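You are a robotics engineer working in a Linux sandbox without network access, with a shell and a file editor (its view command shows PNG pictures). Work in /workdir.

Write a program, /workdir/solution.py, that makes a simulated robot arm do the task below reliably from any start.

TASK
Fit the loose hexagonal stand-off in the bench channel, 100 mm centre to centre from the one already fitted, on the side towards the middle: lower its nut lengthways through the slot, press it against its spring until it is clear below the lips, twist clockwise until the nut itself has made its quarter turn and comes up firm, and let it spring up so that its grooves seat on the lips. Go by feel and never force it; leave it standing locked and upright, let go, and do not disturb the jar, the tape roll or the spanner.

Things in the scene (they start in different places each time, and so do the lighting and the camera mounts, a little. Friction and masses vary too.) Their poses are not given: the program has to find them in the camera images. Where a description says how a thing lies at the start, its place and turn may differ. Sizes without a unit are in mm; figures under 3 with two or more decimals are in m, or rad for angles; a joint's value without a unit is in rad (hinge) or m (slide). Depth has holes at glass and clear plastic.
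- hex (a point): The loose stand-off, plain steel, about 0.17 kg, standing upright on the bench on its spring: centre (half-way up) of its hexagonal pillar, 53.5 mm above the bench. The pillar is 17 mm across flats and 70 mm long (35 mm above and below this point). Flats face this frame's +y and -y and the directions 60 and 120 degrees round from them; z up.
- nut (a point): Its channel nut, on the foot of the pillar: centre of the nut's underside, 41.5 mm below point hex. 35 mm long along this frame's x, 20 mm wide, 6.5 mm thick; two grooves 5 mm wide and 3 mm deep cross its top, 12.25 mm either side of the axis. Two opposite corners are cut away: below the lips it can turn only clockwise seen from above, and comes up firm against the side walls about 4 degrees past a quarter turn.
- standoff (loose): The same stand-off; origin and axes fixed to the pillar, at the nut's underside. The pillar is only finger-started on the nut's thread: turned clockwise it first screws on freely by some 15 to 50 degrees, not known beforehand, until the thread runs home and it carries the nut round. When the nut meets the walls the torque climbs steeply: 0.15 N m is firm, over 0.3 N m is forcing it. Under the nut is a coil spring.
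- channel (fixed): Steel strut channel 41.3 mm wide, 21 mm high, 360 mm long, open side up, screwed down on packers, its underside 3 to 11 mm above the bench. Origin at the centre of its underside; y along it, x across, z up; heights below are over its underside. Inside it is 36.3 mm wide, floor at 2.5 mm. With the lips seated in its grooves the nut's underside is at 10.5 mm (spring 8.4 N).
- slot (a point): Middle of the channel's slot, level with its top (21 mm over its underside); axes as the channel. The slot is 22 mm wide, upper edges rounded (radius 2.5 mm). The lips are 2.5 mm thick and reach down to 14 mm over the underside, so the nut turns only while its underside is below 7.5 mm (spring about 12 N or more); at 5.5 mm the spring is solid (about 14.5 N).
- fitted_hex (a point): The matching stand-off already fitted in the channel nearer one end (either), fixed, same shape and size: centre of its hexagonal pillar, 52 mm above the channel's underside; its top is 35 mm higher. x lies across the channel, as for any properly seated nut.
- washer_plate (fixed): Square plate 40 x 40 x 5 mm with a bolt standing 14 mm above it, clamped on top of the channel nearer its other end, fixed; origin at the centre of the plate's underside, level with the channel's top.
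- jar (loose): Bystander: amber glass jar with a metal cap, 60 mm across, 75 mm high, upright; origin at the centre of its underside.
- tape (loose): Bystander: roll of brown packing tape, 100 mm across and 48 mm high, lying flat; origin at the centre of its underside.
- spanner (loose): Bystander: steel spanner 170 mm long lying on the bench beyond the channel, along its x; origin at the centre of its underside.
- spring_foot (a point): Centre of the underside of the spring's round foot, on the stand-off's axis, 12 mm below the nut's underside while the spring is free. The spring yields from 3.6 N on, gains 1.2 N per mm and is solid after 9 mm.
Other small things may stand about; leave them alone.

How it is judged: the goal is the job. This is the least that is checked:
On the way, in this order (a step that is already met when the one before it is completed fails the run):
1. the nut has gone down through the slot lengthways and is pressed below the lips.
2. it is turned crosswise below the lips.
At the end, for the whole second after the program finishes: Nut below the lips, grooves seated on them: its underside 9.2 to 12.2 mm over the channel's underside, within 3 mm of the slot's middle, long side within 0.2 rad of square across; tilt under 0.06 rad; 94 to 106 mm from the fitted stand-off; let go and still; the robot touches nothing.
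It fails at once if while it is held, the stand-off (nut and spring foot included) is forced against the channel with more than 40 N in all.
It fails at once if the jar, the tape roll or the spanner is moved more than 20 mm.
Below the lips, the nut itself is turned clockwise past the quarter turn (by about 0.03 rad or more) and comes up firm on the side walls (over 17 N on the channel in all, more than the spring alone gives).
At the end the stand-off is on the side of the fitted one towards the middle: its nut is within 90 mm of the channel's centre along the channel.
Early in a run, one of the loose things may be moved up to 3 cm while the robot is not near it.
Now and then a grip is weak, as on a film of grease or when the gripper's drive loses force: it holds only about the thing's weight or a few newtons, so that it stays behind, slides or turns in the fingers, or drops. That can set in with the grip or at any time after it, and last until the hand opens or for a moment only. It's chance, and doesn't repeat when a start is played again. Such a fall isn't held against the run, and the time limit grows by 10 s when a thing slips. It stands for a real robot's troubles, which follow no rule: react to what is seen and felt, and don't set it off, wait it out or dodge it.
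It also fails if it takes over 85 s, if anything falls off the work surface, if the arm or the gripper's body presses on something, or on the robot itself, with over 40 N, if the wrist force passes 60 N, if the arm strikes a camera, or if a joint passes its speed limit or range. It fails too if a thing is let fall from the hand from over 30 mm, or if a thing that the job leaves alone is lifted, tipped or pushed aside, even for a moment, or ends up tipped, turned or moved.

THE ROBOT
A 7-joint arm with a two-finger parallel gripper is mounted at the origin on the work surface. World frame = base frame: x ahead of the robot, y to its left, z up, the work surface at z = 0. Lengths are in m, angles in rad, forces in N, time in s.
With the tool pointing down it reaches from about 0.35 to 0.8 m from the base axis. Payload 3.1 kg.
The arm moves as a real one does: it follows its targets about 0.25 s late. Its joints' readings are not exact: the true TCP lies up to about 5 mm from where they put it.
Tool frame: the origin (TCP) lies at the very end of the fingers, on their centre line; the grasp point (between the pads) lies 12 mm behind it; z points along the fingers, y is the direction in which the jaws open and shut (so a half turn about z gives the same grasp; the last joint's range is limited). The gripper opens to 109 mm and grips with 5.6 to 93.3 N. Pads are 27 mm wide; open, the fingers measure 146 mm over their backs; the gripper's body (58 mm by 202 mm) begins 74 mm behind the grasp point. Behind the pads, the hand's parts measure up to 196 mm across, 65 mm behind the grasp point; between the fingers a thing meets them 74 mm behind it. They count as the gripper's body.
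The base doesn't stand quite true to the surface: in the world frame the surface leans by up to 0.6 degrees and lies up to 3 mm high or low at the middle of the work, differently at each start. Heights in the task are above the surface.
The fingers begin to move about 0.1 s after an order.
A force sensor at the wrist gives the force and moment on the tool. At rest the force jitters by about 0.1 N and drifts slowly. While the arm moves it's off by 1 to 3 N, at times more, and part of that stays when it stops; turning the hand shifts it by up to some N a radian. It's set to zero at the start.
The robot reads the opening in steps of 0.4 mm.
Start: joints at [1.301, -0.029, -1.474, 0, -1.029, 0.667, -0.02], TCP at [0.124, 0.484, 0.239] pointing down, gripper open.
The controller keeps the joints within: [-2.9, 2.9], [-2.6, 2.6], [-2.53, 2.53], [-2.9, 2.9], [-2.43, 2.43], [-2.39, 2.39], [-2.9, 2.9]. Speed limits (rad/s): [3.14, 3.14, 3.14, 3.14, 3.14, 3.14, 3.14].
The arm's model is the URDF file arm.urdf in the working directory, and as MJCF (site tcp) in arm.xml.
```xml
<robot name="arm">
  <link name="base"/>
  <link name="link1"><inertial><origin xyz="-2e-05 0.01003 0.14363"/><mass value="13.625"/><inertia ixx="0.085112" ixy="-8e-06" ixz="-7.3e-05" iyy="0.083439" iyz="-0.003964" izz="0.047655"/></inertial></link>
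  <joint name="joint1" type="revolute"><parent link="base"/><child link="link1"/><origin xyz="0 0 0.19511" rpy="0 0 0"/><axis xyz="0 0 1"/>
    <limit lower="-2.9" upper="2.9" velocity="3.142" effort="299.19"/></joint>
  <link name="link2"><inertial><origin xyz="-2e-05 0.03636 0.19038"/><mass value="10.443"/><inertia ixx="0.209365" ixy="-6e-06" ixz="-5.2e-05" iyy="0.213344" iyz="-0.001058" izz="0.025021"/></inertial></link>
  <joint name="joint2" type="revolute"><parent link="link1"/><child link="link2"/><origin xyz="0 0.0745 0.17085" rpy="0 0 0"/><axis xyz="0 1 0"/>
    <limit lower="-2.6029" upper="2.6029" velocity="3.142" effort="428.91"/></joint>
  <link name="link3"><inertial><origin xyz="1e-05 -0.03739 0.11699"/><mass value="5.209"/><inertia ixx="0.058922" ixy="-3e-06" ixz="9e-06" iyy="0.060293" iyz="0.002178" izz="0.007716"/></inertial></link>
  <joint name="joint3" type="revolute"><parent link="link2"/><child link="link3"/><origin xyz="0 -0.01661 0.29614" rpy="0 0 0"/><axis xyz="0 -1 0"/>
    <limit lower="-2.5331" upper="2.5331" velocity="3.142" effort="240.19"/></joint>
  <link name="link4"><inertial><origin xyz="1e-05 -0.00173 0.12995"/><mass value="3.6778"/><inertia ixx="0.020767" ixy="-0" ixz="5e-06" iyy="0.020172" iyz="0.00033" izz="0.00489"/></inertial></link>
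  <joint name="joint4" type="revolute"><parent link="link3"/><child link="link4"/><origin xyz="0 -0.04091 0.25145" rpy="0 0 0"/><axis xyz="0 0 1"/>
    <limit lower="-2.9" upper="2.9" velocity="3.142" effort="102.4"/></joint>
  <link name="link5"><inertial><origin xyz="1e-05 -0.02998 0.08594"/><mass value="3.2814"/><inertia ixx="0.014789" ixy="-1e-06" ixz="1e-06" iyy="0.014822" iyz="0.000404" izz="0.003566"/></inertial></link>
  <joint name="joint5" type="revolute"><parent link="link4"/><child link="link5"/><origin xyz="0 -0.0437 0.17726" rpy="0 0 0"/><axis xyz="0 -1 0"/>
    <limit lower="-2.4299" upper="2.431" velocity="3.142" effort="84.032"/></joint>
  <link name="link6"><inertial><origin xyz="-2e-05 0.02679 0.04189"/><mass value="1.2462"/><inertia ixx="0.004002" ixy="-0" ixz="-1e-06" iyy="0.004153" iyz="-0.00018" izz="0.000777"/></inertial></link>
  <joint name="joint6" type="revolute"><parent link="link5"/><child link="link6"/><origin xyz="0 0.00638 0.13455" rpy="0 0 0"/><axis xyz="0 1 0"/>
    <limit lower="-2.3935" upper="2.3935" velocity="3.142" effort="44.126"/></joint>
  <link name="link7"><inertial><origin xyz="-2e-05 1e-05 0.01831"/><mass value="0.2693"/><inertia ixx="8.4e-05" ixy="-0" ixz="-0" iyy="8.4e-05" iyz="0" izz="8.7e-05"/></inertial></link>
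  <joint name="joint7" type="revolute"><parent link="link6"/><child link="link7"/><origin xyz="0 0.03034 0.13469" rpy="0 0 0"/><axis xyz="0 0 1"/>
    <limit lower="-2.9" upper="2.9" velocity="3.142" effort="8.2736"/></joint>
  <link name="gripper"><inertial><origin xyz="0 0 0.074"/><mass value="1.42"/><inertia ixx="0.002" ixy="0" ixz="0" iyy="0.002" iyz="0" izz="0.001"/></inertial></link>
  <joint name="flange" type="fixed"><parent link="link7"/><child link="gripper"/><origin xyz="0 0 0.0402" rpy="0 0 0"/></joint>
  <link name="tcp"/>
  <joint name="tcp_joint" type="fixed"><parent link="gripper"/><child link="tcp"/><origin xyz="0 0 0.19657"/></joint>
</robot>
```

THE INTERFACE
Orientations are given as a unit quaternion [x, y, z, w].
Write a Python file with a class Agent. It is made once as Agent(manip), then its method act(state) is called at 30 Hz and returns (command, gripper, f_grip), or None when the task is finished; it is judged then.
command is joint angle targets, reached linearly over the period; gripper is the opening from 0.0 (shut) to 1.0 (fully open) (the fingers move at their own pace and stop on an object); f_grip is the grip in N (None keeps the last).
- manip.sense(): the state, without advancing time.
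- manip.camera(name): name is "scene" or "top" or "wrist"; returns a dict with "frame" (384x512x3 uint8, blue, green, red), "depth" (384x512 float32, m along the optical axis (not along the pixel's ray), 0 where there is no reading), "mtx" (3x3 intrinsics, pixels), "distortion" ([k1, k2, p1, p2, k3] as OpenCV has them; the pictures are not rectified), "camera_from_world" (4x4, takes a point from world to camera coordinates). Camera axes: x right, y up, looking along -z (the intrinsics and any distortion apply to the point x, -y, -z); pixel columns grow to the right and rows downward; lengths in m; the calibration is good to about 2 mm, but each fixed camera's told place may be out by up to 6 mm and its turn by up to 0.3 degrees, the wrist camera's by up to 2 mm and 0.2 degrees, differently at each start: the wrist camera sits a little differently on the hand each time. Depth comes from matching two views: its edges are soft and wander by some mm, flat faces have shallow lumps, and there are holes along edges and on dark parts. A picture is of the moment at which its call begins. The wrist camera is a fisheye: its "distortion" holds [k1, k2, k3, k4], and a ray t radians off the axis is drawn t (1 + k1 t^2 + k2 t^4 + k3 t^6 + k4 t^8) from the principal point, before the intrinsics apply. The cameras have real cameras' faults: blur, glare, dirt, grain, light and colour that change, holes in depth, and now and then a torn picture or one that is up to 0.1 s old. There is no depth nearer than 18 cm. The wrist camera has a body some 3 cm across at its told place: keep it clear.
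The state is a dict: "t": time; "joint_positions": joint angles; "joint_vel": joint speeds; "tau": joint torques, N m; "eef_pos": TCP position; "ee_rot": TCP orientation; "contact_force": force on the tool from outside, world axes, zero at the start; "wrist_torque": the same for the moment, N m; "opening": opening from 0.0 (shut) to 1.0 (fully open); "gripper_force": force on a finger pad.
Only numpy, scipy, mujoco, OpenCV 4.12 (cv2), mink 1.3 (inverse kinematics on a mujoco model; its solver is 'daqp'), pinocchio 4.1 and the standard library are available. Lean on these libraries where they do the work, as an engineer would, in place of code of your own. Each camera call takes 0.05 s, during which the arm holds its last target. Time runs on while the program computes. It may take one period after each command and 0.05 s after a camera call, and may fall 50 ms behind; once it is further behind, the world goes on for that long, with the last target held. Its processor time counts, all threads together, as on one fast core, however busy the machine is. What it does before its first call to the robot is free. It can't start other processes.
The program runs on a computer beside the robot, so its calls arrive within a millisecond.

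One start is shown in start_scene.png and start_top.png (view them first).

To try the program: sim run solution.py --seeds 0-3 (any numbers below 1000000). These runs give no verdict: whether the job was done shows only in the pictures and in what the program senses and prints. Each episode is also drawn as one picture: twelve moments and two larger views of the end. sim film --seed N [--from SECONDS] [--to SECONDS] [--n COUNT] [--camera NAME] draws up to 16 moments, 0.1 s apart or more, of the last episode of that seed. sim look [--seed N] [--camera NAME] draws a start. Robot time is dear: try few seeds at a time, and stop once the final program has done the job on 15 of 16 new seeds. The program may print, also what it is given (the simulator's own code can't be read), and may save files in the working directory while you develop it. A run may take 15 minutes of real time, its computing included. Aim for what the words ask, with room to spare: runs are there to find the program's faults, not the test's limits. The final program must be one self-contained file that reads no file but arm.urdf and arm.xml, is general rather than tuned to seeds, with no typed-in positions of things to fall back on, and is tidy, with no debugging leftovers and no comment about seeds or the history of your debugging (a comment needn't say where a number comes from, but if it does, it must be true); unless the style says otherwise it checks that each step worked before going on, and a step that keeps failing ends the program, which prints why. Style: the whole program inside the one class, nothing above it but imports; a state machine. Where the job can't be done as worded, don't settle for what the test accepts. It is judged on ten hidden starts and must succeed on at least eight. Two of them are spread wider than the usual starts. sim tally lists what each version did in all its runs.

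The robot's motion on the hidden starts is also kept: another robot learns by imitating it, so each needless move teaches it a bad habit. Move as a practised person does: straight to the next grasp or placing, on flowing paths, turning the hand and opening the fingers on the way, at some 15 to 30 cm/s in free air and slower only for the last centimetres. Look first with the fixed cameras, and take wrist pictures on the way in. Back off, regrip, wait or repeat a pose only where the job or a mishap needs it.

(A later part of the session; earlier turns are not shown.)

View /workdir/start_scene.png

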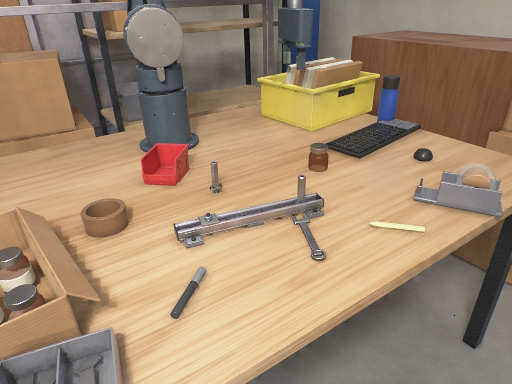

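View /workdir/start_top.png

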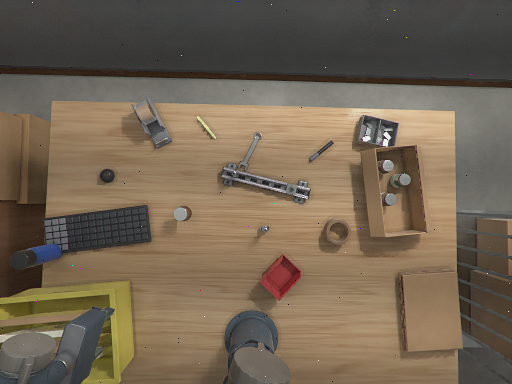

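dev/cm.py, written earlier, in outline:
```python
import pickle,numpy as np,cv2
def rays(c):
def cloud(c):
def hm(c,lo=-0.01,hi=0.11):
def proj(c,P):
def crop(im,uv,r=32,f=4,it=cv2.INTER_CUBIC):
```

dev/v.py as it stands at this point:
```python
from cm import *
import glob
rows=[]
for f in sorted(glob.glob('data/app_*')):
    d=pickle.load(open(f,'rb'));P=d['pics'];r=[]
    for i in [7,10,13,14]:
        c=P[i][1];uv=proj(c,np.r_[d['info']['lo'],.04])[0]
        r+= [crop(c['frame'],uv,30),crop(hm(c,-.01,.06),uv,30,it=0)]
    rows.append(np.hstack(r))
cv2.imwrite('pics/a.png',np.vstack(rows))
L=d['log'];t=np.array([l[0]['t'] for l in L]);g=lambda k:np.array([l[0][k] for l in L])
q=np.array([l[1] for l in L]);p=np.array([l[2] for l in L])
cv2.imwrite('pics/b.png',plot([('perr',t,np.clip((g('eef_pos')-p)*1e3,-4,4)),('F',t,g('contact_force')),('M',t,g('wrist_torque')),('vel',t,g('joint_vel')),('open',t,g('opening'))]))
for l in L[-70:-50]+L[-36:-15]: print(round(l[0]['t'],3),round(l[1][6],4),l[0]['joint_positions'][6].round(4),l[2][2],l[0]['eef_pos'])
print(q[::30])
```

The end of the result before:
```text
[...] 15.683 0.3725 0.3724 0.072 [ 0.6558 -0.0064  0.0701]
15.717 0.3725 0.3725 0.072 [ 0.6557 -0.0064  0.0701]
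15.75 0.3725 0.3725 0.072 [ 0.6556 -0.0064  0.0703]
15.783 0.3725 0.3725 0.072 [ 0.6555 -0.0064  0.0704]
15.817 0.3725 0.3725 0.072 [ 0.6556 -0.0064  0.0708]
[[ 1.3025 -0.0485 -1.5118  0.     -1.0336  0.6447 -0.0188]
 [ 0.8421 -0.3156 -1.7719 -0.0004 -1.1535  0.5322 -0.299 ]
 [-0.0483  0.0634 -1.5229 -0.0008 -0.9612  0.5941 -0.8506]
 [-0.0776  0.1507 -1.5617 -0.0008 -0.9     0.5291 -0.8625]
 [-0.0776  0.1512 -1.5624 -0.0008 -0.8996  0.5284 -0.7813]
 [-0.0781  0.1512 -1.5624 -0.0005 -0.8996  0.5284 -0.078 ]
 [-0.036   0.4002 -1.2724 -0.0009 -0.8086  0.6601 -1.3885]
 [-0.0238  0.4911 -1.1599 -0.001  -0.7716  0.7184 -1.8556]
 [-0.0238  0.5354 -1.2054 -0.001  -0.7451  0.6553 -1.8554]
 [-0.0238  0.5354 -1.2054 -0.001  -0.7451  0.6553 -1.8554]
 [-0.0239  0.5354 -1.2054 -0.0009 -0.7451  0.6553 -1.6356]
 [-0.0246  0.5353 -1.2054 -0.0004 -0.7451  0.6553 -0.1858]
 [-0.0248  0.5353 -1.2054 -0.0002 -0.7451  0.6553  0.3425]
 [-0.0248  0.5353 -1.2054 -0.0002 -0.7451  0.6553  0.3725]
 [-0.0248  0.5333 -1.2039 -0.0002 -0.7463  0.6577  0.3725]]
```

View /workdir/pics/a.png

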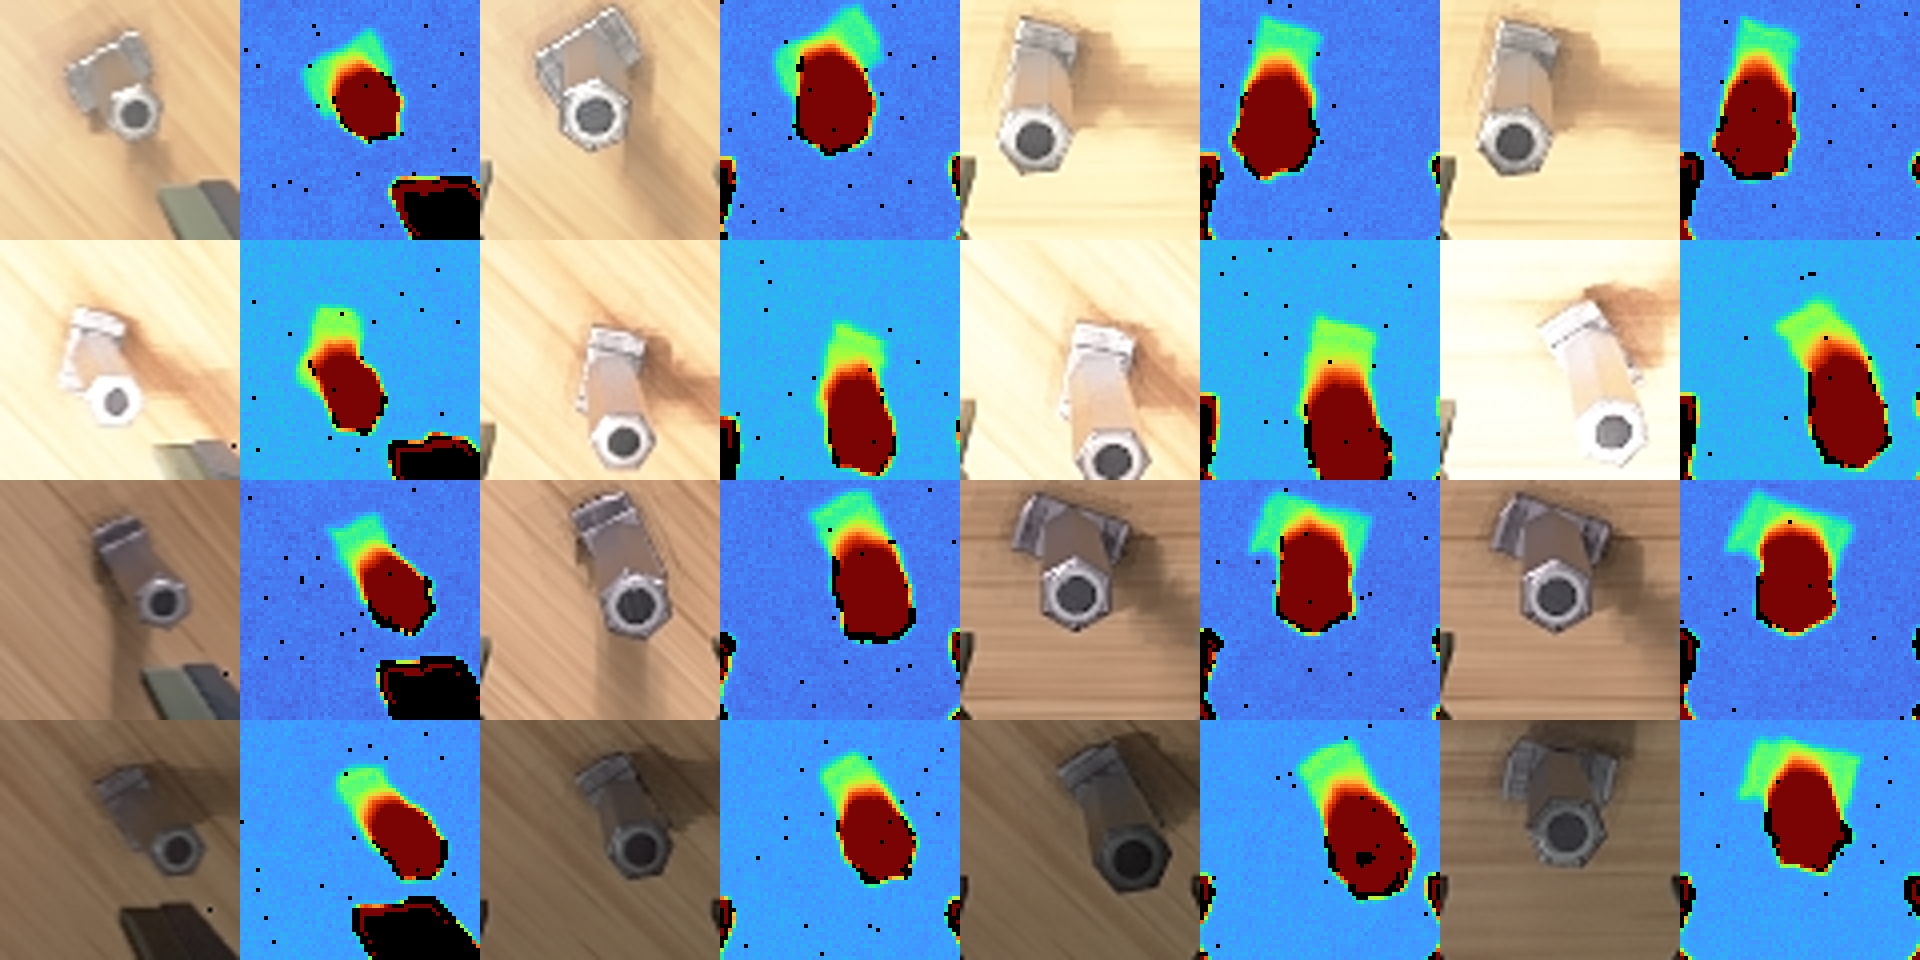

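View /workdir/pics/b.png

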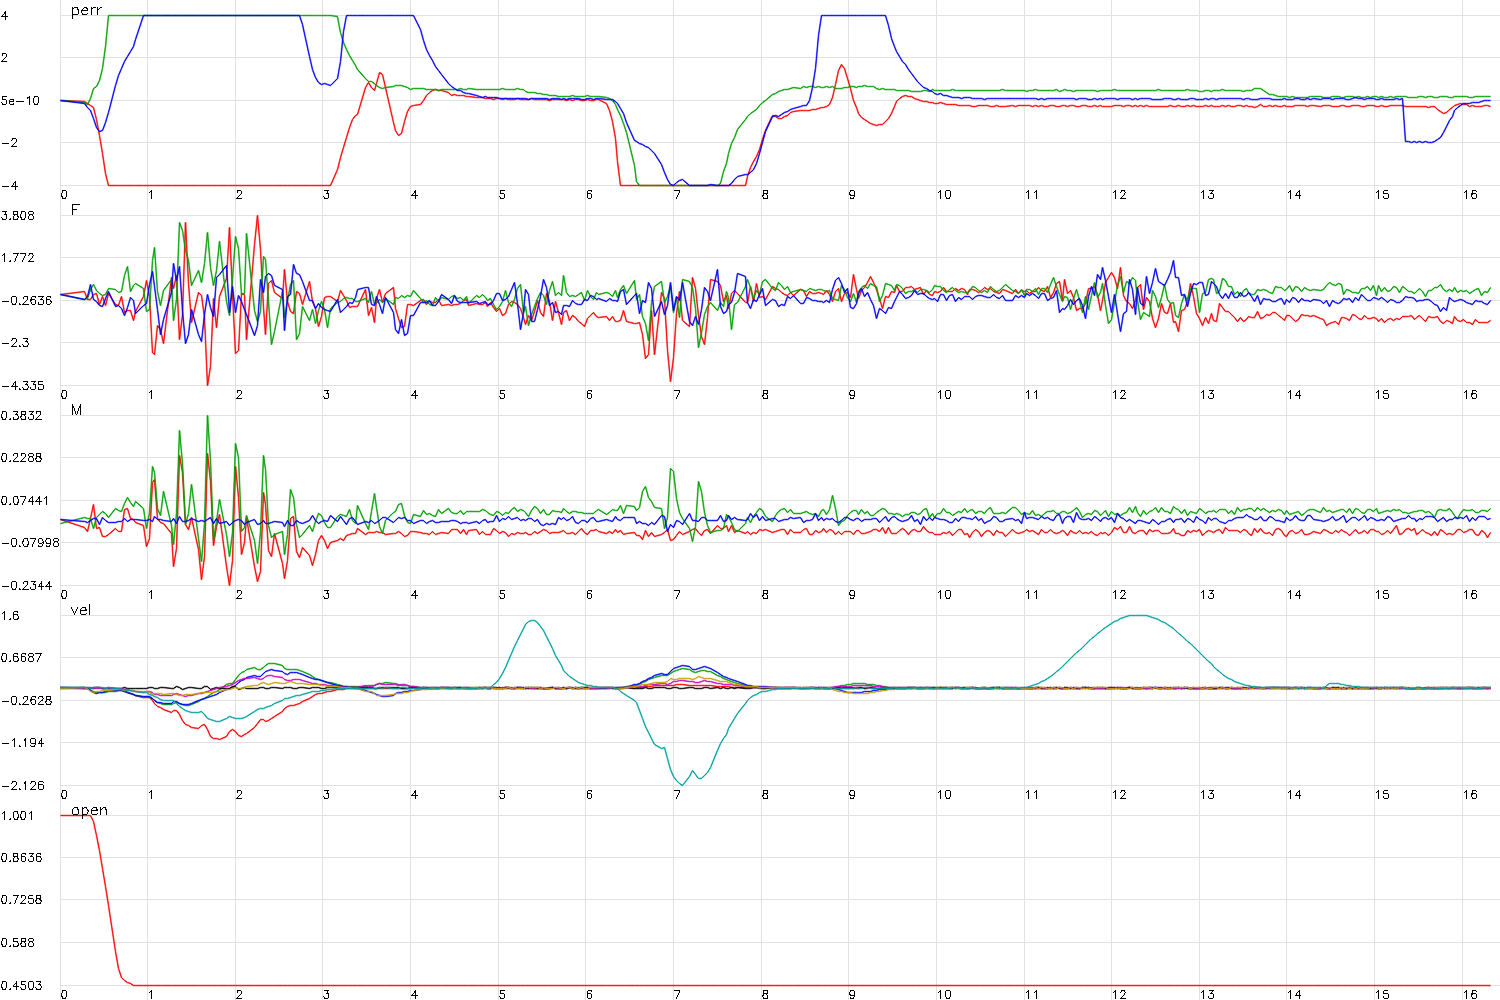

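```bash
cd /workdir; cat >> dev/cm.py <<'E'
from scipy.spatial.transform import Rotation as Rot
def tool(st):
    T=np.eye(4);T[:3,:3]=Rot.from_quat(st['ee_rot']).as_matrix();T[:3,3]=st['eef_pos'];return T
def plane(c,at,r=.12):
    P=cloud(c)[c['depth']>0];P=P[np.linalg.norm(P[:,:2]-at,axis=1)<r]
    A=np.c_[P[:,:2],np.ones(len(P))];co=np.array([0,0,np.percentile(P[:,2],35)])
    for tol in (0.006,0.003,0.002):
        k=abs(P[:,2]-A@co)<tol;co=np.linalg.lstsq(A[k],P[k,2],rcond=None)[0]
    return co
def ortho(c,at,z,half=.03,res=.00025):
    g=np.arange(-half,half,res);X,Y=np.meshgrid(at[0]+g,at[1]-g)
    uv=proj(c,np.c_[X.ravel(),Y.ravel(),np.full(X.size,z)]).reshape(*X.shape,2).astype(np.float32)
    return cv2.remap(c['frame'],uv,None,cv2.INTER_CUBIC)
def norm(im): return cv2.normalize(im,None,0,255,cv2.NORM_MINMAX)
E
cat > dev/v.py <<'E'
from cm import *
import glob
rows=[];fr=[]
for f in sorted(glob.glob('data/app_*')):
    d=pickle.load(open(f,'rb'));P=d['pics'];r=[];lo=d['info']['lo']
    print(f)
    for i in range(3,len(P)):
        c=P[i][1];co=plane(c,lo);C=cloud(c)[c['depth']>0];h=C[:,2]-C[:,:2]@co[:2]-co[2]
        out=[]
        for at in (lo,d['info']['fit']):
            k=(np.linalg.norm(C[:,:2]-at,axis=1)<.04)&(h>.07)&(h<.105)
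            if k.sum()>10:
                top=np.percentile(h[k],80);k&=h>top-.004
                out.append(((C[k,:2].mean(0)*1e3).round(1),round(np.median(h[k])*1e3,1),int(k.sum())))
            else: out.append(None)
        print(i,co[:2],round((lo@co[:2]+co[2])*1e3,1),*[str(o) for o in out])
        if i in(8,11,13,14) and out[0]:
            m=out[0][0]/1e3;z=m@co[:2]+co[2]
            r+=[norm(ortho(c,m,z+.0185)),norm(ortho(c,m,z+.0885))]
    rows.append(np.hstack(r))
    fr.append(norm(cv2.resize(np.mean([p[1]['frame'] for p in P[6:]],0).astype(np.uint8)[195:255,195:325],None,fx=7,fy=7,interpolation=cv2.INTER_CUBIC)))
cv2.imwrite('pics/a.png',np.vstack(rows))
c=P[-1][1];T=tool(P[-1][0]);w=P[-1][0]['opening']*.109/2
for im in fr:
  for p in [(x,y,z) for x in(-.0135,.0135) for y in(-w,w) for z in (0,-.024)]:
    uv=(proj(c,T[:3,:3]@p+T[:3,3])[0]-[195,195]+.5)*7
    cv2.circle(im,tuple(uv.astype(int).tolist()),3,(0,0,255),-1)
cv2.imwrite('pics/b.png',np.vstack([np.hstack(fr[:2]),np.hstack(fr[2:])]))
E
python dev/v.py | sed 's/np.float64//g;s/array//g'
```

View /workdir/pics/a.png

View /workdir/pics/b.png

```text
data/app_4463.pkl
3 [-0.0049 -0.0261] 5.1 None (([664.9,  91.4]), (93.9), 18)
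4 [-0.0023  0.0028] 1.5 None (([666.9,  92. ]), (93.2), 24)
5 [-0.0046  0.0032] 1.0 (([454.7,  23.6]), (88.1), 22) (([664.9,  91.9]), (96.1), 33)
6 [-0.004   0.0053] 0.9 (([454.3,  18. ]), (88.2), 77) (([665.7,  91.1]), (96.4), 58)
7 [-0.0034  0.0067] 0.9 (([454.2,  17.4]), (88.3), 122) (([665. ,  91.6]), (96.4), 81)
8 [-0.0035  0.0066] 1.0 (([454.2,  18.5]), (88.4), 131) (([665.8,  91.4]), (95.8), 117)
9 [-0.0034  0.0063] 1.1 (([453.3,  19. ]), (88.6), 171) (([665.7,  91.6]), (95.8), 103)
10 [-0.0034  0.0066] 1.0 (([453.1,  16.5]), (88.7), 244) None
11 [-0.0037  0.0063] 1.1 (([454.1,  16.8]), (88.6), 260) None
12 [-0.0036  0.0066] 1.0 (([452.7,  16.9]), (88.7), 268) None
13 [-0.004   0.0064] 1.0 (([453.7,  17.7]), (88.7), 261) None
14 [-0.0037  0.0064] 1.0 (([453.4,  16.4]), (88.8), 241) None
15 [-0.0042  0.0064] 1.1 (([455.9,  18.9]), (88.5), 216) None
16 [-0.0048  0.006 ] 1.5 None (([662.7,  88.8]), (79.6), 44)
17 [-0.0035  0.0062] 1.9 None (([664.2,  87.6]), (92.4), 46)
18 [-0.0038  0.0061] 2.1 (([459.4,  19.3]), (88.3), 72) (([667.2,  87.8]), (96.2), 112)
19 [-0.0031  0.0067] 2.1 (([458.8,  17.4]), (88.4), 95) (([668.7,  90.3]), (96.5), 242)
20 [-0.0037  0.0066] 2.1 (([458.5,  17.2]), (88.1), 100) (([668.3,  90.1]), (96.8), 225)
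21 [-0.0036  0.0062] 2.2 (([459.3,  18.5]), (79.3), 45) None
22 [-0.0032  0.0088] 2.5 None None
data/app_4957.pkl
3 [-0.0059  0.0001] 5.7 None None
4 [-0.0092 -0.0008] 5.5 (([486.8, 130.7]), (85.6), 10) None
5 [-0.0087  0.0029] 5.4 (([488.7, 123. ]), (88.1), 60) None
6 [-0.009   0.0051] 5.7 (([488.7, 122.2]), (88.3), 103) (([597.5, -37.4]), (89.5), 36)
7 [-0.0095  0.0062] 6.0 (([489.4, 120.8]), (88.5), 117) (([599.4, -39.8]), (90.3), 53)
8 [-0.009   0.0064] 6.2 (([489.7, 121.9]), (88.3), 138) (([598.2, -39.5]), (89.8), 74)
9 [-0.009   0.0065] 6.3 (([489.9, 121.8]), (88.3), 133) (([598.4, -40. ]), (90.3), 69)
10 [-0.0091  0.0065] 6.3 (([492.6, 104.7]), (88.3), 152) (([598.6, -39.6]), (90.0), 79)
11 [-0.0095  0.0064] 6.2 (([493.3, 105.3]), (88.7), 241) (([600. , -33.4]), (88.7), 40)
12 [-0.0096  0.0062] 6.3 (([493.5, 105.3]), (88.6), 246) (([601. , -33.3]), (85.1), 37)
13 [-0.0094  0.0063] 6.2 (([493.1, 106.3]), (88.7), 249) (([601.7, -33.5]), (85.8), 32)
14 [-0.007   0.0087] 6.2 (([492.7, 107.4]), (88.8), 264) (([596.6, -36.9]), (88.3), 73)
15 [-0.007   0.0085] 6.2 (([492.6, 107.1]), (88.7), 272) (([596.3, -36.6]), (87.0), 75)
16 [-0.0076  0.0082] 6.4 (([494.7, 108.6]), (88.6), 220) (([598.9, -39. ]), (90.2), 132)
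17 [-0.0086  0.0076] 6.8 (([523.5, 117.9]), (101.9), 6) (([603.3, -36.5]), (90.3), 53)
18 [-0.0093  0.006 ] 7.3 (([502.5, 107.4]), (78.9), 19) None
19 [-0.0098  0.0057] 7.6 (([494.9, 103.5]), (88.3), 135) None
20 [-0.0097  0.0054] 7.6 (([495.4, 102.4]), (88.4), 123) None
21 [-0.0096  0.0053] 7.6 (([495. , 102.4]), (88.3), 128) None
22 [-0.0098  0.0052] 7.6 None None
23 [-0.0021  0.0097] 7.0 None None
data/app_5273.pkl
3 [ 0.0074 -0.0199] 2.2 None (([674.9, 185.6]), (93.5), 24)
4 [ 0.0007 -0.0006] 0.1 None (([674.1, 185.6]), (94.8), 26)
5 [0.0014 0.0006] -0.0 (([539.9, -11.1]), (88.2), 48) (([673.8, 184.9]), (96.0), 52)
6 [0.002 0.003] 0.1 (([540.2, -10.4]), (88.3), 76) (([676.2, 184.8]), (95.9), 79)
7 [0.0015 0.0039] 0.5 (([540.9, -10.4]), (88.1), 116) (([675.3, 182.6]), (96.3), 93)
8 [0.0013 0.0043] 0.7 (([540.9, -10.4]), (88.2), 115) (([676.4, 182. ]), (96.2), 96)
9 [0.0016 0.0041] 0.7 (([541.2, -10.9]), (88.2), 139) (([673.3, 180.2]), (87.8), 50)
10 [0.0014 0.0043] 0.6 (([540.3, -12. ]), (88.2), 218) None
11 [0.0013 0.0041] 0.6 (([540.8, -12.7]), (88.4), 233) None
12 [0.0015 0.0042] 0.6 (([540.5, -12. ]), (88.4), 245) None
13 [0.0028 0.0059] 0.6 (([539.4, -12.1]), (88.4), 244) (([674.5, 180. ]), (77.7), 42)
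14 [0.0031 0.006 ] 0.6 (([539.5, -12.2]), (88.4), 247) (([675.2, 180.9]), (77.3), 39)
15 [0.0023 0.0055] 0.7 (([542.9, -13.4]), (88.4), 234) (([675.4, 179.2]), (75.9), 43)
16 [0.0007 0.0033] 1.2 None (([676.4, 178.5]), (78.1), 45)
17 [0.0027 0.0025] 1.6 None (([678.4, 180.5]), (86.7), 52)
18 [0.0022 0.0006] 2.0 None (([678.5, 179.2]), (93.0), 48)
19 [0.002  0.0007] 2.1 None (([679. , 182.5]), (96.1), 227)
20 [0.0023 0.0015] 2.0 None (([679.2, 182.9]), (96.1), 230)
21 [0.0019 0.0007] 2.0 None None
22 [0.0037 0.0071] 1.2 None None
data/app_5359.pkl
3 [-0.6524 -0.7076] 117.1 None (([622.7,  96.2]), (98.1), 28)
4 [-0.0162 -0.0066] 4.0 None (([617. ,  99.1]), (90.0), 28)
5 [-0.0155 -0.0033] 3.5 (([526.6, -17.8]), (91.1), 11) (([617.5,  98.7]), (90.2), 56)
6 [-0.0163 -0.0012] 3.6 (([526.1, -23.3]), (88.0), 98) (([618.2,  97.6]), (90.9), 107)
7 [-0.0157 -0.0001] 4.0 (([549.7, -32.9]), (88.1), 107) (([619.9,  96.7]), (90.6), 119)
8 [-0.016   0.0004] 4.1 (([550.1, -33.5]), (88.3), 125) (([620. ,  97.3]), (90.6), 135)
9 [-0.0161  0.0005] 4.2 (([549.9, -32.9]), (88.2), 134) (([620.5,  96.7]), (90.8), 128)
10 [-0.016   0.0003] 4.1 (([549.8, -33. ]), (88.3), 164) (([620.8,  96.7]), (90.6), 147)
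11 [-0.016 -0.   ] 4.0 (([549.3, -34.5]), (88.2), 225) (([619. ,  93.2]), (82.7), 47)
12 [-0.0159  0.0001] 4.0 (([548.3, -34.2]), (88.4), 270) (([618.9,  92.9]), (78.4), 36)
13 [-0.016   0.0003] 4.0 (([547.3, -33.6]), (88.4), 248) (([618.7,  93.9]), (77.0), 39)
14 [-0.015   0.0018] 4.0 (([548.4, -33.2]), (88.4), 246) (([621.9,  96.8]), (90.8), 173)
15 [-0.0146  0.0019] 4.0 (([549.5, -33. ]), (88.3), 249) (([621.9,  97. ]), (90.6), 177)
16 [-0.0154  0.0015] 4.1 (([550.5, -33. ]), (88.4), 244) (([621.7,  97.1]), (90.8), 197)
17 [-0.0159  0.0002] 4.4 (([553.2, -31.2]), (88.2), 133) (([621.1,  96.2]), (90.6), 220)
18 [-0.0155 -0.0011] 4.7 None (([622.2,  94.8]), (90.8), 228)
19 [-0.0149 -0.0017] 4.9 (([552.8, -34.5]), (87.8), 129) (([622.7,  94.4]), (90.9), 215)
20 [-0.0145 -0.0022] 4.9 (([552.9, -35.7]), (88.2), 149) (([623. ,  94.7]), (90.8), 217)
21 [-0.0149 -0.0025] 4.9 (([553.1, -35.3]), (88.0), 139) (([623. ,  94.2]), (90.9), 213)
22 [-0.0147 -0.0029] 4.8 (([557. , -31.9]), (71.9), 47) None
23 [-0.0136  0.0029] 4.5 None None
```

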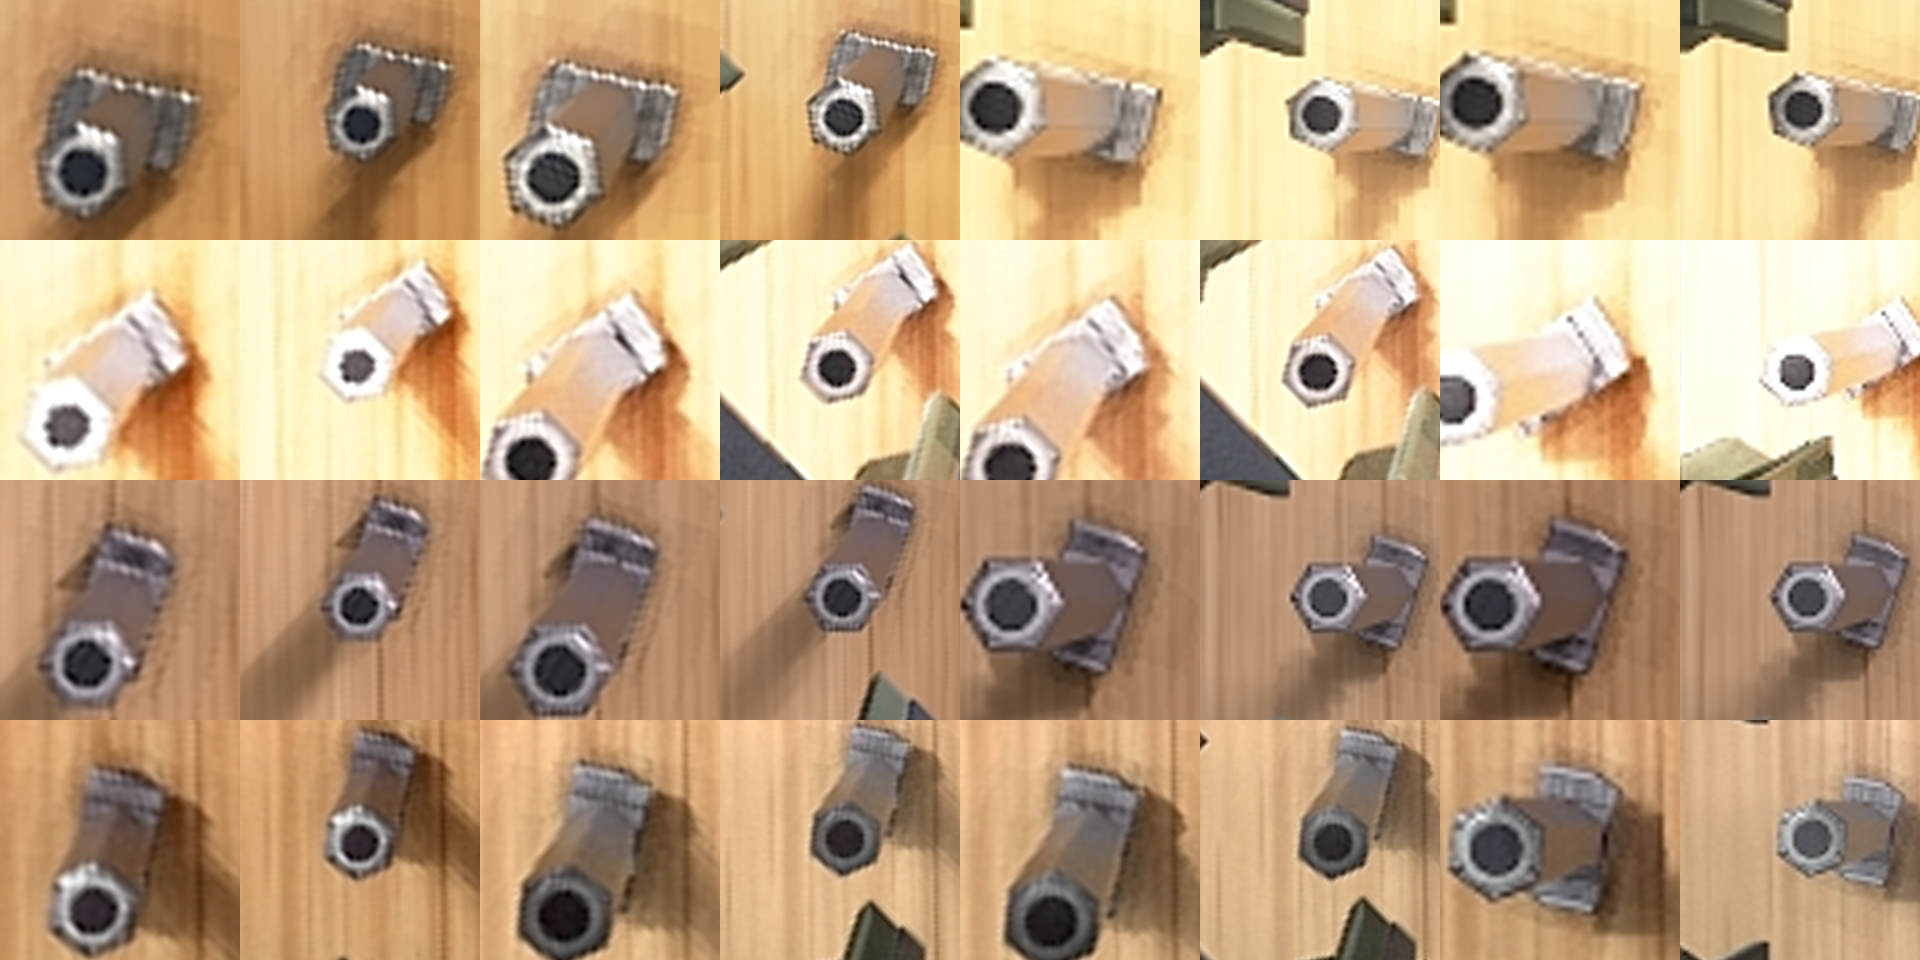

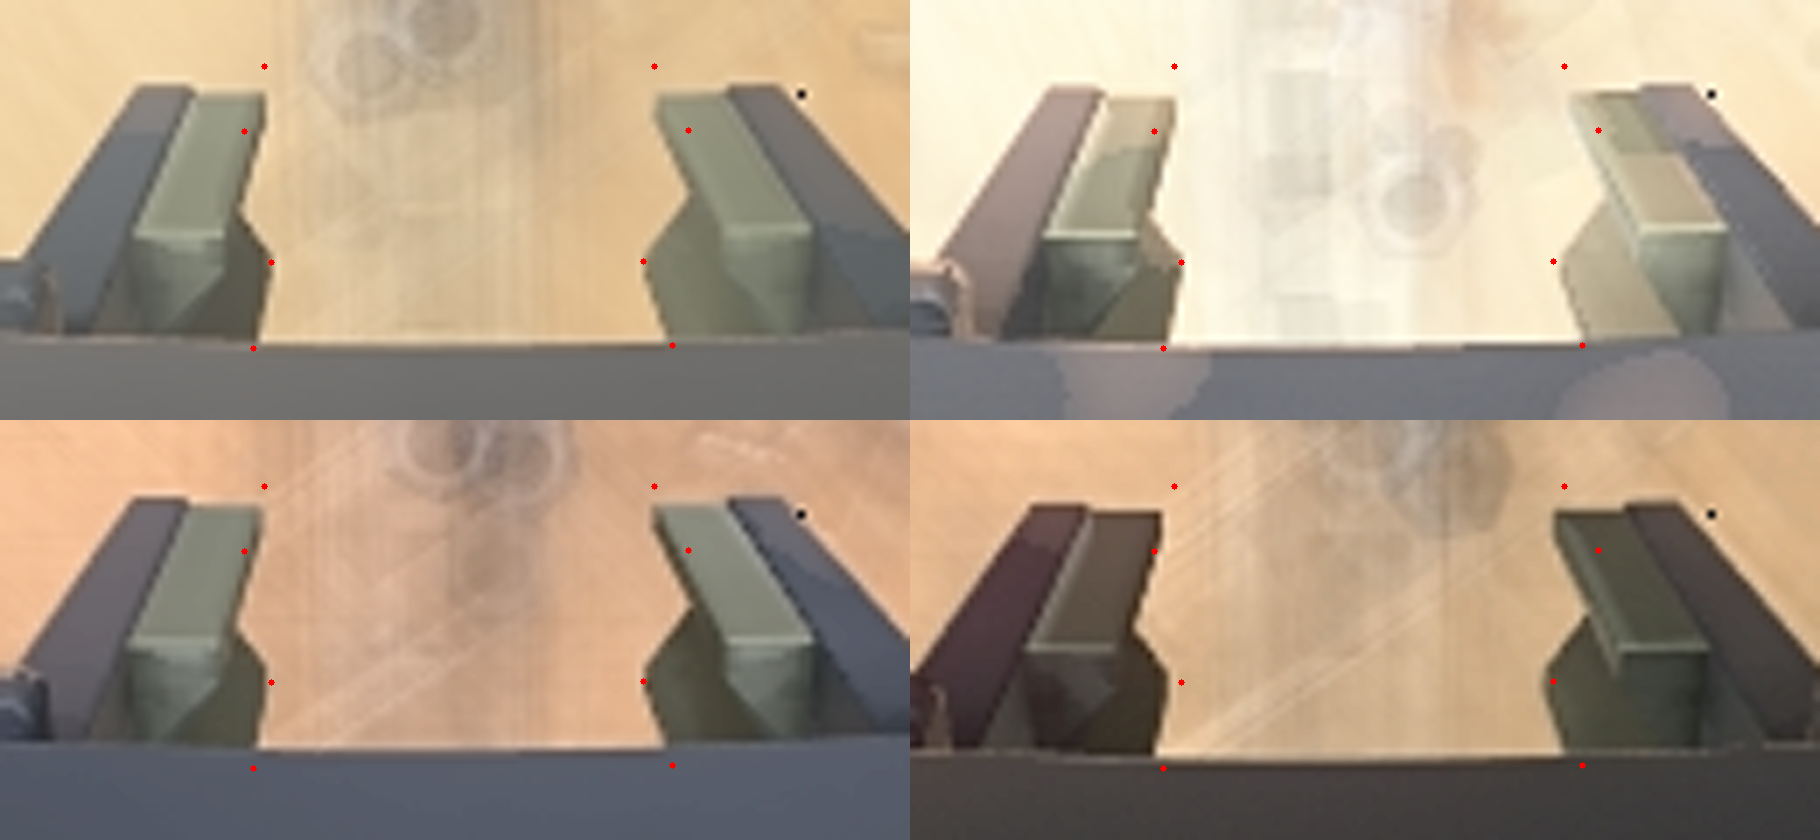

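```bash
cd /workdir; cat > dev/fine.py <<'E'
from cm import *
import time
_R={}
def prep(c):
    if 'r' not in _R: _R['r']=rays(c).astype(np.float32)
    T=np.linalg.inv(c['camera_from_world']);c['eye']=T[:3,3]
    c['dirs']=_R['r']@T[:3,:3].T.astype(np.float32)
    c['P']=c['dirs']*c['depth'][...,None]+T[:3,3].astype(np.float32)
    c['f']=c['frame'].astype(np.float32)
    return c
def pix(c,P):
    T=c['camera_from_world'];Q=P@T[:3,:3].T+T[:3,3]
    r=np.hypot(Q[...,0],Q[...,1])+1e-12;t=np.arctan2(r,-Q[...,2])
    s=t*np.polyval(np.r_[c['distortion'][::-1],1],t*t)/r;K=c['mtx']
    return np.stack([K[0,0]*s*Q[...,0]+K[0,2],K[1,2]-K[1,1]*s*Q[...,1]],-1).astype(np.float32),-Q[...,2]
def samp(im,uv,it=cv2.INTER_LINEAR):
    o=cv2.remap(im,uv.reshape(-1,uv.shape[-2],2),None,it)
    return o.reshape(uv.shape[:-1]+im.shape[2:])
def bore(c,top,reach=.004):
    g=np.arange(-reach,reach+1e-9,.0004);C=np.stack(np.meshgrid(g,g,[0],indexing='ij'),-1).reshape(-1,3)+top
    a=np.linspace(0,2*np.pi,20,endpoint=False);ring=np.c_[np.cos(a),np.sin(a),0*a]
    I=[np.log(samp(c['f'],pix(c,C[:,None]+r*ring)[0]).mean(-1)+10) for r in(.0039,.0061)]
    d=I[1]-I[0];s=(np.sign(d)*np.sqrt(abs(d))).mean(1)
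    w=np.maximum(s-s.max()+.12*abs(s.max()),0)
    return w@C/w.sum(),s.max()
def nut_depth(c,base):
    ok=(c['depth']>0)&(abs(c['P'][...,0]-base[0])<.04)&(abs(c['P'][...,1]-base[1])<.04)
    h=c['P'][ok][:,2]-base[2];d=c['dirs'][ok]
    xy=c['eye'][:2]+d[:,:2]*((base[2]+.004-c['eye'][2])/d[:,2:])-base[:2]
    lab=np.where(h<-.003,-1.,np.where(h<.009,1.,0))*(np.linalg.norm(xy,axis=1)<.022)
    xy=xy[lab!=0];lab=lab[lab!=0]
    th=np.radians(np.arange(0,180,2))[:,None]
    u=xy[:,0]*np.cos(th)+xy[:,1]*np.sin(th);v=xy[:,1]*np.cos(th)-xy[:,0]*np.sin(th)
    dist=np.minimum(np.minimum(.0175-abs(u),.01-abs(v)),np.where(u*v<0,.018-np.hypot(u,v),1))+.0005
    s=np.clip(dist/.002,-1,1)@lab/max(len(lab),1)
    return th[s.argmax(),0],s.max(),s.max()-s.min(),len(lab)
def segs():
    S=[]
    for sg in(1,-1):
        S+=[((-14*sg,-10*sg,6.5),(0,-10*sg,6.5)),((0,-10*sg,6.5),(14*sg,-10*sg,6.5))][:0]
        S+=[((-16*sg,-10*sg,6),(14*sg,-10*sg,6)),((17.5*sg,-4*sg,6),(17.5*sg,9*sg,6)),((14.75*sg,-9,6.5),(14.75*sg,9,6.5)),((9.75*sg,-9,6.5),(9.75*sg,9,6.5))]
    H=[]
    for k in range(6):
        a=np.radians(30+60*k);n=np.array([np.cos(a),np.sin(a)]);t=np.array([-n[1],n[0]])
        H.append((np.r_[8.5*n-4.4*t,75.5],np.r_[8.5*n+4.4*t,75.5]))
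    return np.array(S)/1e3,np.array(H)/1e3
NUT,HEX=segs()
def edge(c,base,S,th,mask=True):
    A,B=S[:,0],S[:,1];L=np.linalg.norm(B-A,axis=1);n=np.cross(B-A,[0,0,1])/L[:,None]
    off=np.arange(-5,6)*.0004;u=np.linspace(0,1,14)
    M=A[:,None,None]+(B-A)[:,None,None]*u[:,None]+n[:,None,None]*off[:,None,None]
    Rm=Rot.from_euler('z',th).as_matrix()
    W=(M.reshape(-1,3)@Rm.transpose(0,2,1)).reshape(len(th),*M.shape)+base
    uv,z=pix(c,W);I=samp(c['f'],uv)
    vis=np.ones((len(S),len(u)))
    if mask:
        m=len(th)//2;dd=samp(c['depth'],uv[m,:,5],cv2.INTER_NEAREST);vis=dd>z[m,:,5]-.006
    G=((I[:,:,2:]-I[:,:,:-2])*vis[None,:,None,:,None]).mean(3)
    E=(G**2).sum(-1).sum(-1)
    return (np.sqrt(E)*L).sum(1)/L.sum()
def peak(th,s):
    w=np.maximum(s-s.max()+.3*(s.max()-s.min()),0);return w@th/w.sum()
if __name__=='__main__':
  import glob
  for f in sorted(glob.glob('data/app_*')):
    d=pickle.load(open(f,'rb'));P=d['pics'];lo=d['info']['lo'];print(f)
    for i in range(5,16):
        t=time.time();c=prep(P[i][1]);t1=time.time()-t;co=plane(c,lo);t=time.time()
        C=c['P'][c['depth']>0];h=C[:,2]-C[:,:2]@co[:2]-co[2]
        k=(np.linalg.norm(C[:,:2]-lo,axis=1)<.045)&(h>.084)&(h<.092)
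        if k.sum()<10: continue
        m=C[k,:2].mean(0);top=np.r_[m,m@co[:2]+co[2]+.0885]
        b,s=bore(c,top);base=b-.0765*np.r_[-co[:2],1]
        y,sc,con,n=nut_depth(c,base)
        th=y+np.radians(np.arange(-16,17,2));sn=edge(c,base,NUT,th);sh=edge(c,base,HEX,th,False)
        print(i,(top[:2]*1e3).round(1),(b[:2]*1e3).round(1),'%.2f | depth %.0f %.2f %.2f %d | nut %.1f (%.1f) hex %.1f (%.1f) both %.1f  %.0f %.0fms'%(s,np.degrees(y),sc,con,n,np.degrees(peak(th,sn)),np.ptp(sn),np.degrees(peak(th,sh)),np.ptp(sh),np.degrees(peak(th,sn+sh)),t1*1e3,(time.time()-t)*1e3))
E
python dev/fine.py
```

```text
data/app_4463.pkl
5 [454.4  23.9] [458.4  27.9] 0.15 | depth 174 0.16 0.14 281 | nut 160.2 (2.4) hex 166.2 (5.5) both 164.2  25 13ms
6 [454.4  18.1] [454.7  17. ] 0.64 | depth 166 0.79 0.68 320 | nut 168.4 (11.0) hex 155.2 (11.1) both 162.2  3 21ms
7 [454.4  17.9] [454.6  17.4] 0.69 | depth 170 0.77 0.67 328 | nut 167.0 (12.8) hex 157.9 (17.9) both 162.6  3 14ms
8 [454.5  18.7] [454.5  17.5] 0.73 | depth 170 0.79 0.70 345 | nut 166.6 (14.3) hex 159.0 (17.8) both 165.2  3 13ms
9 [454.9  18.4] [454.7  17.5] 0.77 | depth 172 0.77 0.65 419 | nut 167.3 (21.9) hex 158.1 (19.1) both 164.8  3 12ms
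10 [455.4  17.8] [454.9  17.5] 0.80 | depth 168 0.79 0.70 506 | nut 167.6 (25.5) hex 159.9 (32.2) both 164.7  3 13ms
11 [455.1  17.3] [455.   17.5] 0.82 | depth 166 0.78 0.70 494 | nut 166.8 (25.3) hex 157.9 (32.5) both 163.0  3 13ms
12 [454.4  17.6] [454.9  17.6] 0.83 | depth 166 0.78 0.68 519 | nut 167.3 (28.6) hex 157.9 (33.1) both 163.6  3 13ms
13 [455.1  19.2] [454.1  19. ] 0.85 | depth 168 0.82 0.77 516 | nut 166.6 (19.5) hex 157.4 (36.9) both 160.1  3 13ms
14 [454.8  18.8] [454.2  19.1] 0.86 | depth 170 0.80 0.75 527 | nut 166.4 (19.4) hex 158.4 (37.6) both 161.0  3 12ms
15 [455.7  19. ] [454.1  18.8] 0.76 | depth 168 0.80 0.77 489 | nut 165.9 (10.7) hex 159.8 (20.0) both 162.3  3 12ms
data/app_4957.pkl
5 [488.7 122.9] [489.8 120. ] 0.56 | depth 38 0.75 0.50 231 | nut 37.0 (5.2) hex 46.4 (4.1) both 25.0  3 12ms
6 [488.7 122.3] [489.2 120.4] 0.46 | depth 34 0.77 0.63 304 | nut 34.6 (12.3) hex 19.8 (11.7) both 29.6  2 11ms
7 [489.3 121. ] [489.  120.4] 0.53 | depth 34 0.77 0.66 349 | nut 32.8 (17.8) hex 19.7 (11.7) both 30.3  2 12ms
8 [489.9 122. ] [488.8 120.4] 0.59 | depth 34 0.83 0.77 339 | nut 32.2 (21.1) hex 18.9 (9.9) both 30.6  2 12ms
9 [489.8 121.8] [489.  120.3] 0.64 | depth 34 0.81 0.78 358 | nut 31.1 (15.0) hex 18.6 (7.7) both 27.3  2 11ms
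10 [492.8 104.4] [492.2 103.4] 0.85 | depth 34 0.80 0.69 429 | nut 32.2 (22.9) hex 19.0 (26.0) both 26.3  2 11ms
11 [492.5 105.2] [492.5 103.4] 0.90 | depth 36 0.82 0.72 505 | nut 33.3 (26.3) hex 20.5 (24.9) both 28.3  2 11ms
12 [492.7 105.8] [492.5 103.4] 0.90 | depth 36 0.83 0.76 523 | nut 33.3 (20.7) hex 20.5 (28.4) both 25.6  2 12ms
13 [492.8 106.2] [492.6 103.5] 0.93 | depth 34 0.82 0.76 526 | nut 33.1 (24.1) hex 18.7 (37.7) both 20.5  2 11ms
14 [493.1 105.3] [491.8 104.5] 0.73 | depth 32 0.79 0.74 536 | nut 31.7 (22.6) hex 19.1 (15.9) both 29.2  2 12ms
15 [492.7 106.3] [491.8 104.6] 0.59 | depth 32 0.79 0.76 528 | nut 29.9 (14.1) hex 19.2 (4.9) both 27.6  3 12ms
data/app_5273.pkl
5 [540.  -11.3] [541.  -11.9] 0.52 | depth 78 0.67 0.57 200 | nut 73.8 (8.3) hex 63.0 (4.3) both 69.4  2 11ms
6 [540.1 -10.3] [540.5 -11.8] 0.60 | depth 72 0.82 0.74 298 | nut 69.7 (9.6) hex 59.1 (8.3) both 64.7  2 10ms
7 [541.  -10.3] [540.7 -11.7] 0.76 | depth 74 0.81 0.71 353 | nut 72.8 (16.0) hex 60.2 (7.0) both 71.8  2 11ms
8 [541.  -10.4] [540.6 -11.9] 0.93 | depth 72 0.78 0.69 347 | nut 70.2 (15.2) hex 58.2 (19.8) both 64.1  2 11ms
9 [541.3 -10.4] [541.  -11.8] 0.87 | depth 72 0.81 0.76 409 | nut 71.7 (13.1) hex 59.9 (15.3) both 66.3  2 11ms
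10 [541.7 -11.1] [541.2 -11.9] 0.92 | depth 70 0.81 0.73 487 | nut 70.9 (22.4) hex 59.0 (31.3) both 63.3  2 12ms
11 [541.1 -11.1] [541.2 -11.9] 0.96 | depth 72 0.83 0.79 514 | nut 71.3 (18.7) hex 58.9 (26.9) both 63.2  2 11ms
12 [541.6 -10.3] [541.2 -11.9] 0.96 | depth 70 0.84 0.79 509 | nut 71.3 (17.3) hex 57.7 (23.3) both 61.1  2 12ms
13 [541.8 -11.1] [541.4 -11.5] 0.90 | depth 72 0.76 0.64 520 | nut 71.2 (27.0) hex 60.1 (47.9) both 63.3  2 11ms
14 [541.4 -11.5] [541.3 -11.5] 0.90 | depth 72 0.79 0.71 524 | nut 71.1 (24.9) hex 60.2 (43.6) both 64.4  2 11ms
15 [542.9 -11.7] [541.3 -11.6] 0.79 | depth 74 0.79 0.66 513 | nut 72.0 (15.2) hex 61.0 (21.3) both 66.0  2 11ms
data/app_5359.pkl
5 [527.8 -18.4] [530.4 -20.9] 0.29 | depth 98 0.57 0.29 196 | nut 83.9 (0.8) hex 98.7 (0.8) both 82.5  2 14ms
6 [525.8 -22.7] [526.5 -24.1] 0.61 | depth 78 0.76 0.74 296 | nut 79.1 (3.2) hex 86.2 (6.8) both 82.9  2 11ms
7 [549.7 -32.8] [549.8 -33.8] 0.69 | depth 78 0.79 0.75 342 | nut 78.1 (4.9) hex 80.9 (8.3) both 79.5  2 11ms
8 [549.9 -33.4] [549.9 -34.1] 0.80 | depth 76 0.83 0.79 360 | nut 75.1 (5.0) hex 82.5 (8.7) both 79.7  2 11ms
9 [549.9 -33. ] [549.8 -34. ] 0.81 | depth 74 0.81 0.76 352 | nut 78.2 (5.3) hex 84.2 (9.9) both 81.8  4 11ms
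10 [550.7 -33.4] [550.2 -34.1] 0.79 | depth 74 0.80 0.73 411 | nut 77.9 (5.7) hex 84.8 (13.0) both 82.0  2 11ms
11 [549.9 -33.3] [550.4 -34.1] 0.82 | depth 76 0.81 0.75 483 | nut 77.4 (5.6) hex 84.3 (16.3) both 82.0  2 11ms
12 [550.1 -33.8] [550.5 -34.1] 0.82 | depth 78 0.80 0.75 526 | nut 77.0 (9.1) hex 84.8 (16.2) both 81.7  2 11ms
13 [549.6 -33.5] [550.5 -34.1] 0.82 | depth 78 0.81 0.76 519 | nut 78.0 (9.1) hex 84.8 (19.3) both 82.0  2 11ms
14 [550.9 -33.3] [551.2 -32.7] 0.77 | depth 78 0.78 0.65 535 | nut 79.2 (11.6) hex 84.6 (13.5) both 81.8  2 11ms
15 [551.4 -32.6] [551.2 -32.7] 0.76 | depth 80 0.78 0.65 532 | nut 79.6 (11.7) hex 83.4 (11.8) both 81.1  2 11ms
```

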